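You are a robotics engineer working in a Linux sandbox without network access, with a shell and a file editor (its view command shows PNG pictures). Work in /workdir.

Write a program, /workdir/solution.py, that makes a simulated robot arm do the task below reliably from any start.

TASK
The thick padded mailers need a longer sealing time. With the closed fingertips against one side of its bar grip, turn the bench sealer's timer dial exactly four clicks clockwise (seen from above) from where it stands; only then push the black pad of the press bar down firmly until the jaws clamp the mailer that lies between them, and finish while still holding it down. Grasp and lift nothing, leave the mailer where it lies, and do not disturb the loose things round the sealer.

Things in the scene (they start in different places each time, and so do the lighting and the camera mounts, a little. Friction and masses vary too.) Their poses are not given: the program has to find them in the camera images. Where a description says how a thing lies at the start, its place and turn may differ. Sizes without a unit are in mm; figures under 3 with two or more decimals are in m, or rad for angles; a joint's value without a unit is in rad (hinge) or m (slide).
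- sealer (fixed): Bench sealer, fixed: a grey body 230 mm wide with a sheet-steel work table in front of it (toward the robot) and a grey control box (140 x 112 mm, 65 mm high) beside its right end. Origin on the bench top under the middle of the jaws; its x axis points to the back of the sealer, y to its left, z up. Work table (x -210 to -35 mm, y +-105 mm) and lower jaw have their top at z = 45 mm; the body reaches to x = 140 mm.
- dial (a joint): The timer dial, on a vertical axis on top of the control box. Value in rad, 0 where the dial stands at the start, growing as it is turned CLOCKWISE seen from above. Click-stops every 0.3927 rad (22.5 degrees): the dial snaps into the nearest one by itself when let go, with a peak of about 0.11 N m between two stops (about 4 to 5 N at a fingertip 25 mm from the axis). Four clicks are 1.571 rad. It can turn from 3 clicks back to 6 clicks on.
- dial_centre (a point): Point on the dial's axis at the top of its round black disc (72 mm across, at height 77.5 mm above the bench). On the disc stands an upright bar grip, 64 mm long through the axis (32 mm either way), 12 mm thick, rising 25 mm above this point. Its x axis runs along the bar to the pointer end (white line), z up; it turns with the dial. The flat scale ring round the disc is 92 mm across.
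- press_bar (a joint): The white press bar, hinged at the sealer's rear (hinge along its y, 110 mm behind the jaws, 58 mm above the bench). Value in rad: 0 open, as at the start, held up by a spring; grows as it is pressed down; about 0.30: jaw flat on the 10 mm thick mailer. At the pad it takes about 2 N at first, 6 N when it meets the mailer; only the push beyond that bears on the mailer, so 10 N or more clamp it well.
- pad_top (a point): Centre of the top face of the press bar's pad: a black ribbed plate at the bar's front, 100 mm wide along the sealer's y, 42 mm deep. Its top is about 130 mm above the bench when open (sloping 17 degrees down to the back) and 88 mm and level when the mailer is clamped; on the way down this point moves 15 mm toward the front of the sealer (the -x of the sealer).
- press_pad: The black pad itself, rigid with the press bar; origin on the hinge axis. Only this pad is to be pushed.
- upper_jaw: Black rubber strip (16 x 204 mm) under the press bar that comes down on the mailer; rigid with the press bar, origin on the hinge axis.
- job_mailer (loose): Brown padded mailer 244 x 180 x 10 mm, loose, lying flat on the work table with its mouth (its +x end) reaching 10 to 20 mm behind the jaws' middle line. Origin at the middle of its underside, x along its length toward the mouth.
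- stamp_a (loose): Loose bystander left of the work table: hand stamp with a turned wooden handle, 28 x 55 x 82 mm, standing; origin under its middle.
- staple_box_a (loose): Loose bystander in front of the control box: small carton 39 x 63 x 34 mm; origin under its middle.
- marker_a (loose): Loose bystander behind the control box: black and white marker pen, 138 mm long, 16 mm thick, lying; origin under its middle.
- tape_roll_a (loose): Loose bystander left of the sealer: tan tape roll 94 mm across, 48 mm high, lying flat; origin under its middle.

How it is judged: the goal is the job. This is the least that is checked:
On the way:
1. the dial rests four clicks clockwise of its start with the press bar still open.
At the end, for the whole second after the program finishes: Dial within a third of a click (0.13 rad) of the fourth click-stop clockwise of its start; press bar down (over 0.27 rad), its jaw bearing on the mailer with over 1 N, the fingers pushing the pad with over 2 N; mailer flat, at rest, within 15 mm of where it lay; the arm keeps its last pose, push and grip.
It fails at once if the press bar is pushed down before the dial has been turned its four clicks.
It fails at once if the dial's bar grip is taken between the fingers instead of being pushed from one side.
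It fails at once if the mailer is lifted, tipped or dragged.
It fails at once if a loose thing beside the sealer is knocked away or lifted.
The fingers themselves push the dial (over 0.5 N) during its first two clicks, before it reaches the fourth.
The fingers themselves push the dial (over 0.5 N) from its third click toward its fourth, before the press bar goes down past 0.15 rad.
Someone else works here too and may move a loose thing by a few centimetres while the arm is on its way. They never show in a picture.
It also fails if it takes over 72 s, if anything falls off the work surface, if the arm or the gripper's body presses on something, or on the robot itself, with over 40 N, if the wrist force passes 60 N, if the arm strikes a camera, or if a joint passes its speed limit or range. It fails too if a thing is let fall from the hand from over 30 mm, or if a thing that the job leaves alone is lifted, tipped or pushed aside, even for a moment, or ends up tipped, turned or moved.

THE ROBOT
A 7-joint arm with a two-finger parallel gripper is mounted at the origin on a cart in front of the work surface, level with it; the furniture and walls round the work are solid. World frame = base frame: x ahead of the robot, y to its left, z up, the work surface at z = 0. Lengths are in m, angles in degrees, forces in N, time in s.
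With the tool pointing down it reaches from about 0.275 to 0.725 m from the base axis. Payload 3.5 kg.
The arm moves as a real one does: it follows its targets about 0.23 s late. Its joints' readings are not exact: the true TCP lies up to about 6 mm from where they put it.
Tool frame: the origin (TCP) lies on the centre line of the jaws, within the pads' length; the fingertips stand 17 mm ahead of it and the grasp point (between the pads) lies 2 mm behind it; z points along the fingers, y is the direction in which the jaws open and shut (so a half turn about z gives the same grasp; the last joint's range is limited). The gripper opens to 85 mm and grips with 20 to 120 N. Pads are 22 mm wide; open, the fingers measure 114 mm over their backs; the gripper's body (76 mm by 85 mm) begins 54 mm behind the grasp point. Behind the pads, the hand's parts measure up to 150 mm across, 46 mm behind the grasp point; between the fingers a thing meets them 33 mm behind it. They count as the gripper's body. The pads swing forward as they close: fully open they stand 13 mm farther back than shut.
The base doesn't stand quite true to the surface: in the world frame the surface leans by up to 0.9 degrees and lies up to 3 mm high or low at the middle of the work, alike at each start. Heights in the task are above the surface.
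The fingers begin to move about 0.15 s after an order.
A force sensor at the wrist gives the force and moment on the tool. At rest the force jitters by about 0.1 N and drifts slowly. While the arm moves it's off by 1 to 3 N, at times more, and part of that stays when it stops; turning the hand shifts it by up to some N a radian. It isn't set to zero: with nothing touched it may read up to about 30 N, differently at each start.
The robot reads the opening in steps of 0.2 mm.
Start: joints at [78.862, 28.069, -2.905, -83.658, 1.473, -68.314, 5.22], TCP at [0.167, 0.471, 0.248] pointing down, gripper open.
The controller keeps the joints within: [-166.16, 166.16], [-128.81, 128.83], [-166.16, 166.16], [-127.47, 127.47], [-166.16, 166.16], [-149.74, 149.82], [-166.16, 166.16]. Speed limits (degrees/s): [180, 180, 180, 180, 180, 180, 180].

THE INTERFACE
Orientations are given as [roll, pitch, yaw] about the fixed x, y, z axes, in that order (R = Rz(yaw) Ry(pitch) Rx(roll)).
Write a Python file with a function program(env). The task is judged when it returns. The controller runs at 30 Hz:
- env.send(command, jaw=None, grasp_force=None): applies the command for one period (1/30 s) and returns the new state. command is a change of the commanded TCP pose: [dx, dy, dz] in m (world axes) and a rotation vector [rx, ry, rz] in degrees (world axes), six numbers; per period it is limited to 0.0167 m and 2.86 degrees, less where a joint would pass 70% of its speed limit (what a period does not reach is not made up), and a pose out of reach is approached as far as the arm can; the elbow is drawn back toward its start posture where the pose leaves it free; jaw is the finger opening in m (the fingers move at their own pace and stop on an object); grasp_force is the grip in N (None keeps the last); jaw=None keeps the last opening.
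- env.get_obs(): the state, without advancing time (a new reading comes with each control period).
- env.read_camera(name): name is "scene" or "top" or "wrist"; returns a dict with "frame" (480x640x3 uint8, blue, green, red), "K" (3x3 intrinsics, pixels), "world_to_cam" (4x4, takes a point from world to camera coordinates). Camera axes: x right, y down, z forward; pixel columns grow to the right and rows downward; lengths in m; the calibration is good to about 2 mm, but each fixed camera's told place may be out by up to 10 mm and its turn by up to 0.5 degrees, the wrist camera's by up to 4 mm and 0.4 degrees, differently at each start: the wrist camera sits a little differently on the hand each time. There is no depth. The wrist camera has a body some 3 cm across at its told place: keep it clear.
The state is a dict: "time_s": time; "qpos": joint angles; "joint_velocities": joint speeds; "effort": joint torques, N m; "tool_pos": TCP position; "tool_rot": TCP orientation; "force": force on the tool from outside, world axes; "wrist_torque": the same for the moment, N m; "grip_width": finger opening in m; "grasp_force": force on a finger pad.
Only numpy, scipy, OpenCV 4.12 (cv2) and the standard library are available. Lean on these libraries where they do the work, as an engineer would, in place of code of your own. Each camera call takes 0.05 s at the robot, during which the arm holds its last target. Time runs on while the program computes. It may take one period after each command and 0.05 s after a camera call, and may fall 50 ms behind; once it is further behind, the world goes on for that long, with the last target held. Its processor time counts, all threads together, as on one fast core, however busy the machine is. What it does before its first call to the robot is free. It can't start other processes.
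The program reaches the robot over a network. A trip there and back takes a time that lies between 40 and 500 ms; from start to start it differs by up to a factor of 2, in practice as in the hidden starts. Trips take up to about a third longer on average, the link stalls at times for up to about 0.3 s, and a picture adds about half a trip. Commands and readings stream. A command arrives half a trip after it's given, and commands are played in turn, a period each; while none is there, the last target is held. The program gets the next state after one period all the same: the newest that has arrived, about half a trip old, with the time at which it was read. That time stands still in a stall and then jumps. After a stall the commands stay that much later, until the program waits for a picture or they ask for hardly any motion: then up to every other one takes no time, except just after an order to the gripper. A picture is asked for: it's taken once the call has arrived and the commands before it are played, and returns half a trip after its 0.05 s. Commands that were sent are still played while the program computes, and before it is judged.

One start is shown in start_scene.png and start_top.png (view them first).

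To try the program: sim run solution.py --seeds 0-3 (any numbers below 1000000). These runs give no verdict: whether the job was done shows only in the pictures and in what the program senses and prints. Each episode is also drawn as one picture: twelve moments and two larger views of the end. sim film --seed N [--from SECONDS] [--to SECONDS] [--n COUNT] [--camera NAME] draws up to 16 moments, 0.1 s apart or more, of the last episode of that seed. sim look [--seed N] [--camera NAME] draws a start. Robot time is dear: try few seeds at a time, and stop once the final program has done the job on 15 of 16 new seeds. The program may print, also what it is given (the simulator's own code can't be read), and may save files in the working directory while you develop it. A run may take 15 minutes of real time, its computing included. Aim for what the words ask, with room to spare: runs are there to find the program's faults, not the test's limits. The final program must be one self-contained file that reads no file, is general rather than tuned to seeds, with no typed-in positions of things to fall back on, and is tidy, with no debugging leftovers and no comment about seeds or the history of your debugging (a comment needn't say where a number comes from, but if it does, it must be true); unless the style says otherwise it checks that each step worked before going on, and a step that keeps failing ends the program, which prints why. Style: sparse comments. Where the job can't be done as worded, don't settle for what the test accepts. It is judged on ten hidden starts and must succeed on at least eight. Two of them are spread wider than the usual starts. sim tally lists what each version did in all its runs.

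View /workdir/start_scene.png

View /workdir/start_top.png

```bash
cd /workdir; ls -la; sim --help; sim run --help; sim look --help; sim film --help; nproc; python3 -c "import cv2,scipy,numpy;print(cv2.__version__,scipy.__version__,numpy.__version__)"
```

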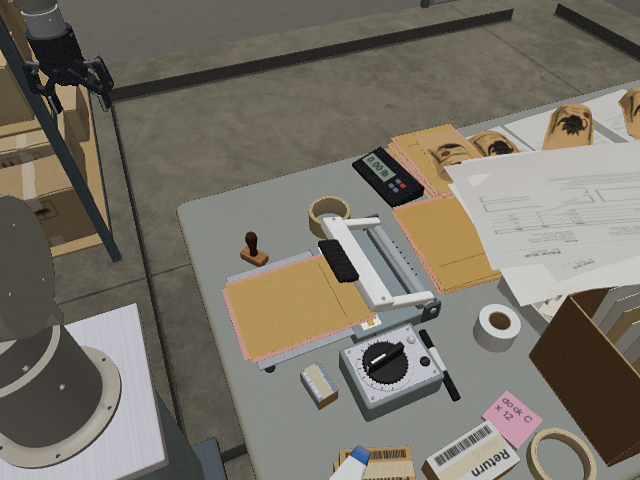

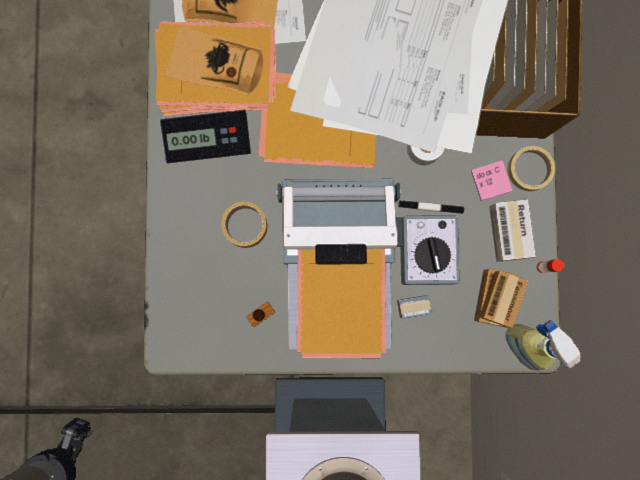

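```text
total 936
drwxr-xr-x  3 agent agent   4096 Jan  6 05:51 .
drwxr-xr-x 23 root  root    4096 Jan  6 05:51 ..
drwxr-xr-x  2 agent agent   4096 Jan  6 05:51 pics
-rw-r--r--  1 agent agent 480850 Jan  1  1970 start_scene.png
-rw-r--r--  1 agent agent 462371 Jan  1  1970 start_top.png
usage: sim [-h] {run,look,film,tally} ...

positional arguments:
  {run,look,film,tally}

options:
  -h, --help            show this help message and exit
usage: sim run [-h] [--seeds SEEDS] [--film] program

positional arguments:
  program

options:
  -h, --help     show this help message and exit
  --seeds SEEDS
  --film
usage: sim look [-h] [--seed SEED] [--camera CAMERA]

options:
  -h, --help       show this help message and exit
  --seed SEED
  --camera CAMERA
usage: sim film [-h] [--seed SEED] [--from START] [--to STOP] [--n N]
                [--camera CAMERA]

options:
  -h, --help       show this help message and exit
  --seed SEED
  --from START
  --to STOP
  --n N
  --camera CAMERA
4
4.12.0 1.16.1 2.3.5
```

```bash
cd /workdir; for s in 0 1 2 3 4 5 6 7; do sim look --seed $s --camera top; done; sim look --seed 0 --camera wrist;  sim look --seed 0; ls pics
```

```text
picture: /workdir/pics/look_1.png
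picture: /workdir/pics/look_2.png
picture: /workdir/pics/look_3.png
picture: /workdir/pics/look_4.png
picture: /workdir/pics/look_5.png
picture: /workdir/pics/look_6.png
picture: /workdir/pics/look_7.png
picture: /workdir/pics/look_8.png
picture: /workdir/pics/look_9.png
picture: /workdir/pics/look_10.png
look_1.png
look_10.png
look_2.png
look_3.png
look_4.png
look_5.png
look_6.png
look_7.png
look_8.png
look_9.png
```

```bash
cd /workdir; python3 -c "
import cv2,numpy as np
im=[cv2.imread(f'pics/look_{i}.png') for i in range(1,11)]
print([i.shape for i in im])
cv2.imwrite('m.png',np.vstack([np.hstack(im[i:i+3]) for i in (0,3,6)]))"
```

View /workdir/m.png

```text
[(480, 640, 3), (480, 640, 3), (480, 640, 3), (480, 640, 3), (480, 640, 3), (480, 640, 3), (480, 640, 3), (480, 640, 3), (480, 640, 3), (480, 640, 3)]
```

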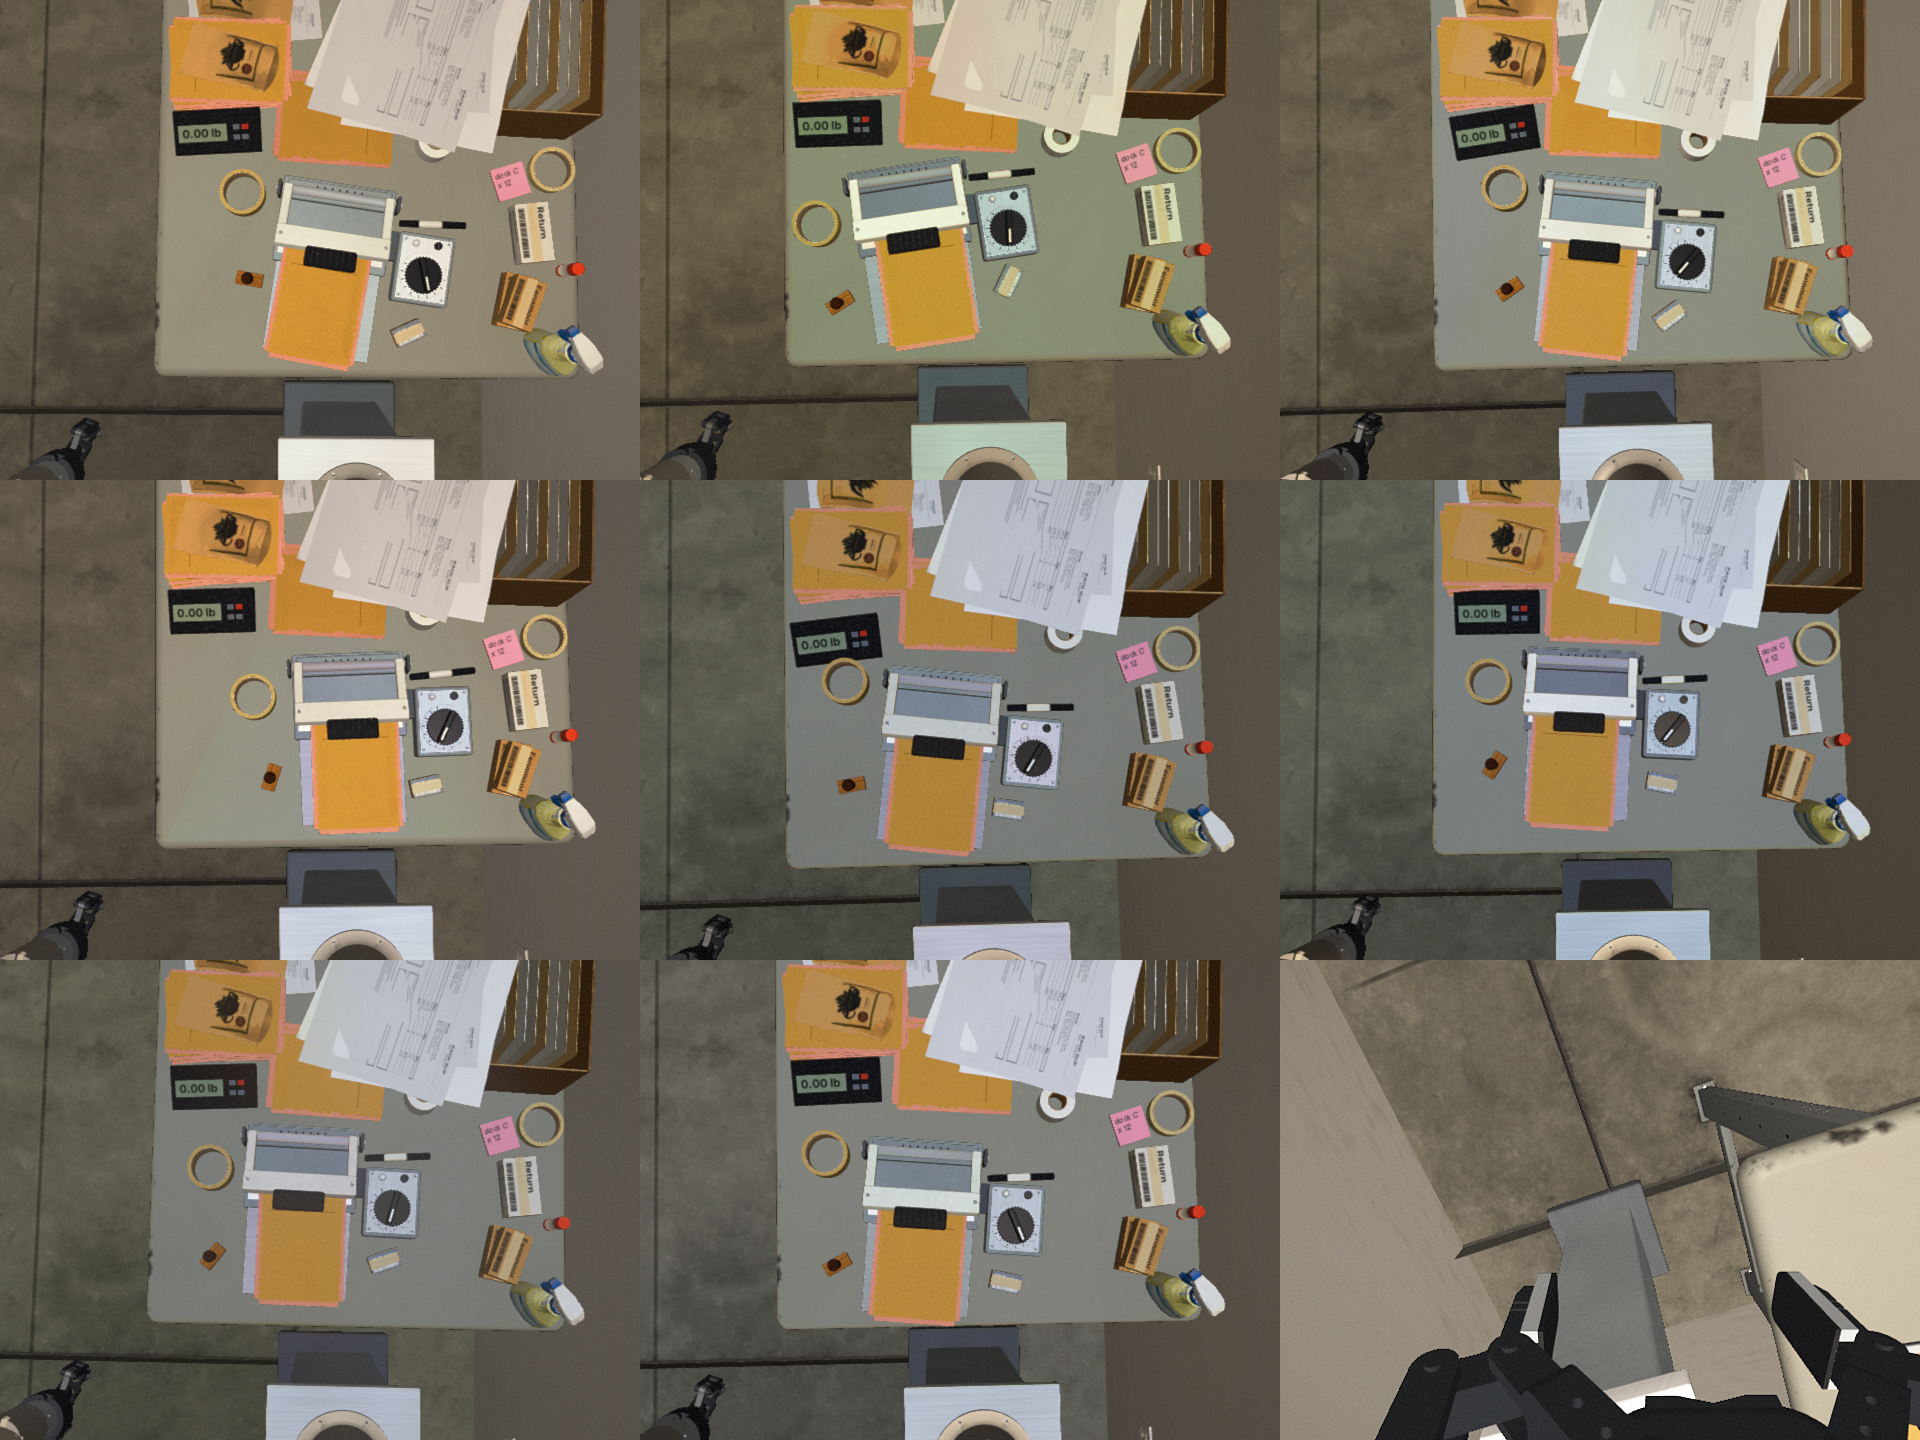

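```bash
cd /workdir; mkdir -p d; cat > probe0.py <<'E'
import numpy as np, pickle
def program(env):
    np.set_printoptions(precision=4,suppress=True)
    o=env.get_obs(); print(o)
    d={}
    for n in ("top","scene","wrist"):
        c=env.read_camera(n); d[n]=c; print(n,c.keys(),c["K"],np.linalg.inv(c["world_to_cam"]))
    d['obs']=o
    pickle.dump(d,open('d/p0.pkl','wb'))
E
sim run probe0.py --seeds 0
```

```text
seed 0: ran (1.82 s)
  peaks (forces smoothed over 0.04 s; joint_speed as a share of its limit): {'wrist_N': 0.06, 'joint_speed': 0.0}
  printed:
    {'time_s': 0.0, 'qpos': array([ 78.8553,  28.0719,  -2.8086, -83.6631,   1.5294, -68.3123,
             5.2198]), 'joint_velocities': array([-0.0791, -0.0752, -0.0799,  0.0425,  0.1016,  0.2035, -0.0057]), 'effort': array([  0.5494, -75.4392,  -7.1343,  27.0838,  -1.9499,  -0.045 ,
             0.0062]), 'tool_pos': array([0.1656, 0.4718, 0.248 ]), 'tool_rot': array([-179.9018,    0.0217,   70.5917]), 'force': array([  9.2684,  18.1111, -30.3551]), 'wrist_torque': array([ 0.4552, -0.5615, -0.1987]), 'grasp_force': 0.0, 'grip_width': 0.085324}
    top dict_keys(['frame', 'K', 'world_to_cam']) [[679.9464   0.     310.6509]
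     [  0.     679.9464 248.5724]
     [  0.       0.       1.    ]] [[-0.0002 -0.9965  0.0838  0.4235]
     [-1.      0.0003  0.0015  0.0935]
     [-0.0015 -0.0838 -0.9965  1.4143]
     [ 0.      0.      0.      1.    ]]
    scene dict_keys(['frame', 'K', 'world_to_cam']) [[468.8929   0.     323.4581]
     [  0.     468.8929 239.6704]
     [  0.       0.       1.    ]] [[ 0.9051 -0.3226  0.277   0.2622]
     [-0.4249 -0.6592  0.6204 -0.476 ]
     [-0.0175 -0.6792 -0.7337  0.7447]
     [ 0.      0.      0.      1.    ]]
    wrist dict_keys(['frame', 'K', 'world_to_cam']) [[372.5906   0.     321.2641]
     [  0.     372.5906 235.1161]
     [  0.       0.       1.    ]] [[ 0.9434 -0.3144 -0.1051  0.1706]
     [-0.3316 -0.8965 -0.2939  0.5559]
     [-0.0019  0.3121 -0.95    0.3744]
     [ 0.      0.      0.      1.    ]]
1 run
```

```bash
cd /workdir; cat > common.py <<'E'
import cv2
import numpy as np
from scipy.spatial.transform import Rotation as Rot

DT = 1 / 30
def down(yaw):
    return Rot.from_euler("xyz", [np.pi, 0, yaw])
def project(cam, pts):
    T = cam["world_to_cam"]
    p = (np.asarray(pts) @ T[:3, :3].T + T[:3, 3]) @ cam["K"].T
    return p[..., :2] / p[..., 2:]
def rectify(cam, centre, z, half, res):
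    g = np.arange(-half, half + res / 2, res)
    x, y = np.meshgrid(centre[0] + g, centre[1] + g, indexing="ij")
    uv = project(cam, np.dstack([x, y, np.full_like(x, z)])).astype(np.float32)
    return cv2.remap(cam["frame"], uv[..., 0], uv[..., 1], cv2.INTER_LINEAR), g
def find_dial(cam):
    res=.002; c=(0.5,0.0)
    im,g=rectify(cam,c,.0775,.4,res)
    im=cv2.cvtColor(im,cv2.COLOR_BGR2GRAY).astype(np.float32)
    k=np.arange(-25,26)*res; r=np.hypot(*np.meshgrid(k,k))
    s=cv2.matchTemplate(im,(r>.036).astype(np.float32),cv2.TM_CCOEFF_NORMED,mask=(r<.05).astype(np.float32))
    s=np.nan_to_num(s,posinf=0)
    i,j=np.unravel_index(s.argmax(),s.shape)
    return np.array([c[0]+g[i+25],c[1]+g[j+25]]),s.max()
class Arm:
    def __init__(s,env):
        s.env=env; s.o=env.get_obs(); s.p=np.array(s.o['tool_pos']); s.R=Rot.from_euler('xyz',s.o['tool_rot'],degrees=True)
    def step(s,p,R,jaw=None):
        s.o=s.env.send(np.r_[p-s.p,(R*s.R.inv()).as_rotvec(degrees=True)],jaw=jaw); s.p=np.array(p); s.R=R
    def move(s,p,R,v=.25,w=50):
        p=np.array(p);p0=s.p;R0=s.R;rv=(R*R0.inv()).as_rotvec()
        n=int(max(np.linalg.norm(p-p0)/v,np.degrees(np.linalg.norm(rv))/w,.3)*1.57/DT)
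        for i in range(1,n+1):
            u=.5-.5*np.cos(np.pi*i/n); s.step(p0+u*(p-p0),Rot.from_rotvec(rv*u)*R0)
    def hold(s,t,jaw=None):
        for i in range(int(t/DT)): s.step(s.p,s.R,jaw)
E
cat common.py > probe1.py; cat >> probe1.py <<'E'
import pickle,time
def program(env):
    np.set_printoptions(precision=4,suppress=True)
    a=Arm(env); top=env.read_camera('top'); d,sc=find_dial(top); print(d,sc)
    L=[]
    a.hold(.1,0.0)
    def shot(p,yaw):
        a.move(p,down(np.radians(yaw))); a.hold(1.0); c=env.read_camera('wrist'); a.hold(.1)
        print(a.o['time_s'],a.o['tool_pos']-a.p,a.o['tool_rot'],a.o['qpos'].round(0),a.o['force'],a.o['grip_width']); L.append((c,a.o))
    shot([d[0],d[1]+.18,.22],0)
    shot([d[0],d[1],.2],0)
    shot([d[0],d[1],.14],0)
    shot([d[0],d[1],.14],90)
    shot([d[0],d[1],.14],-90)
    shot([d[0]-.025,d[1],.135],-90)
    pickle.dump((top,L,env.read_camera('scene')),open('d/p1_%d.pkl'%int(d[0]*1000),'wb'))
E
sim run probe1.py --seeds 5; ls d
```

```text
seed 5: ran (23.53 s)
  peaks (forces smoothed over 0.04 s; joint_speed as a share of its limit): {'wrist_N': 1.29, 'joint_speed': 0.25}
  printed:
    [ 0.52  -0.082] 0.91028035
    4.925 [ 0.001  -0.0004  0.0003] [179.9075  -0.0161  -0.0553] [ 22.  36.  -9. -78.   5. -67.  13.] [  7.0064 -22.2418  -4.1381] 0.0
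    7.35 [ 0.001  -0.0004  0.0003] [179.9048  -0.0211  -0.0513] [  0.  35.  -5. -81.   3. -64.  -5.] [  7.1059 -22.1764  -4.3282] 0.0
    9.1083 [ 0.0007 -0.0004 -0.0006] [179.9104   0.0795  -0.0587] [ -1.  39.  -4. -86.   3. -55.  -5.] [  7.1543 -22.0611  -3.995 ] 0.0
    13.2083 [ 0.001  -0.0004  0.0002] [179.9044  -0.0157  89.9407] [ -7.  35.   6. -91.  -4. -54. -89.] [  3.7362 -21.9843  -4.2446] 0.0
    20.225 [ 0.001  -0.0004  0.0003] [179.9061  -0.0121 -90.0567] [  4.  43. -12. -82.  10. -57.  80.] [  6.8566 -25.6418  -3.9153] 0.0
    21.9917 [ 0.001  -0.0004  0.0003] [179.9058  -0.0153 -90.0553] [  3.  39.  -9. -89.   7. -53.  81.] [  6.9452 -25.6723  -3.8473] 0.0
seed 5 drawn, picture: /workdir/pics/film_2_5.png
1 run
p0.pkl
p1_520.pkl
```

```bash
cd /workdir; python3 -c "
import cv2,numpy as np,pickle
top,L,sc=pickle.load(open('d/p1_520.pkl','rb'))
im=[c['frame'] for c,o in L]
cv2.imwrite('m.png',np.vstack([np.hstack(im[i:i+3]) for i in (0,3)]))"
```

View /workdir/m.png

View /workdir/pics/film_2_5.png

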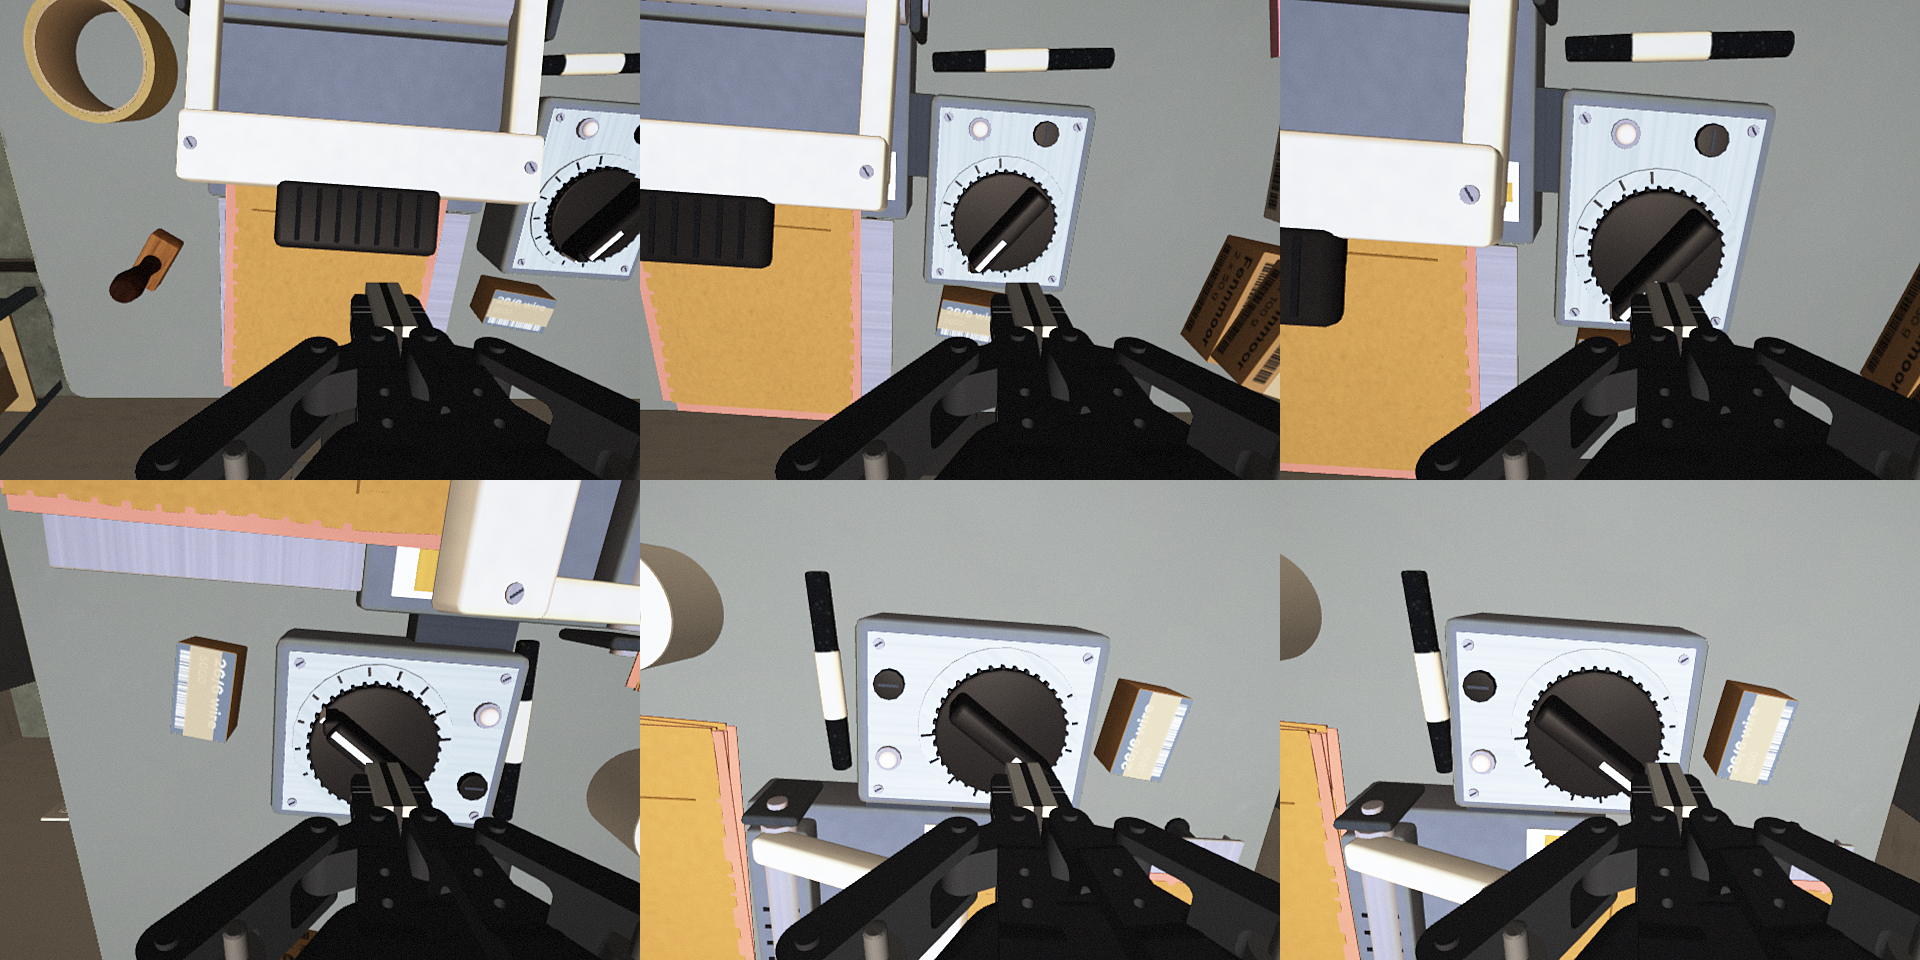

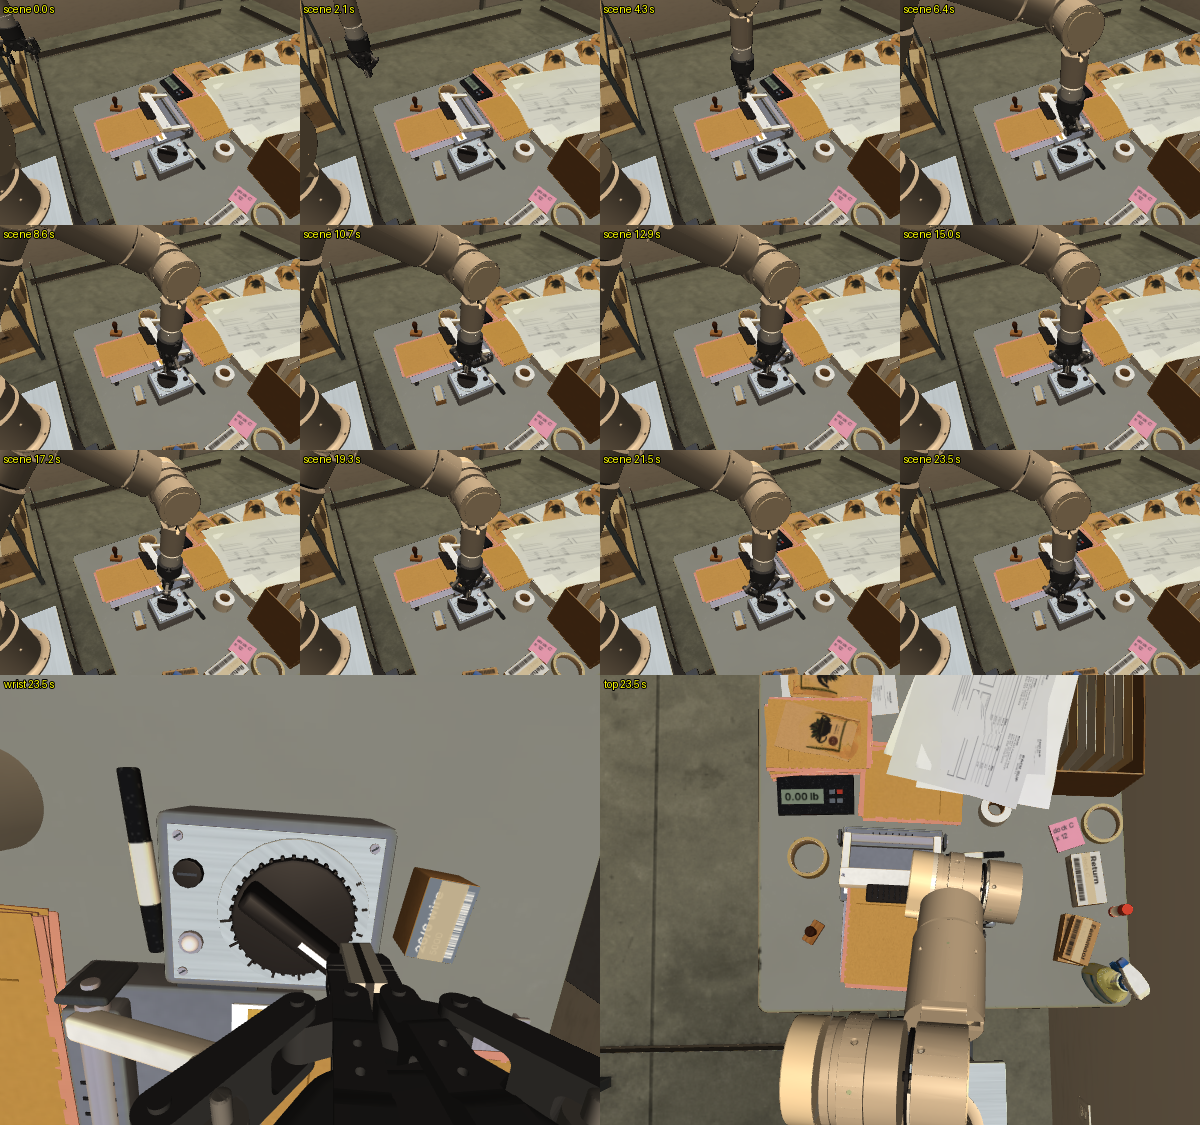

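```bash
cd /workdir; cat > v.py <<'E'
from common import *
import pickle
top,L,sc=pickle.load(open('d/p1_520.pkl','rb'))
ims=[]
for i in (1,2,3,4,5):
    im,g=rectify(L[i][0],(.52,-.082),.0775,.08,.00025); ims.append(im[::-1,::-1])
    T=np.linalg.inv(L[i][0]['world_to_cam']);o=L[i][1];R=Rot.from_euler('xyz',o['tool_rot'],degrees=True)
    print(R.inv().apply(T[:3,3]-o['tool_pos']))
im,g=rectify(L[0][0],(.52,.098),.13,.08,.00025); ims.append(im[::-1,::-1])
ims=[(255*(i/255.)**.6).astype(np.uint8) for i in ims]
cv2.imwrite('m.png',np.vstack([np.hstack(ims[i:i+3]) for i in (0,3)]))
c=L[0][0];o=L[0][1];R=Rot.from_euler('xyz',o['tool_rot'],degrees=True)
im=cv2.resize(c['frame'][260:380,320:480],None,fx=6,fy=6,interpolation=cv2.INTER_CUBIC)
for y in (-.0075,0,.0075):
  for z in (.017,-.0205):
    uv=project(c,o['tool_pos']+R.apply([.011,y,z])); cv2.circle(im,tuple(((uv-(320,260)+.5)*6).astype(int)),4,(0,0,255),-1)
cv2.imwrite('m2.png',im)
E
python3 v.py
```

View /workdir/m.png

View /workdir/m2.png

```text
[ 0.08098321 -0.02349522 -0.12632383]
[ 0.08098985 -0.02347025 -0.12678051]
[ 0.08094327 -0.02347702 -0.12635428]
[ 0.08095362 -0.02345722 -0.12632744]
[ 0.08093691 -0.02347387 -0.12633693]
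```

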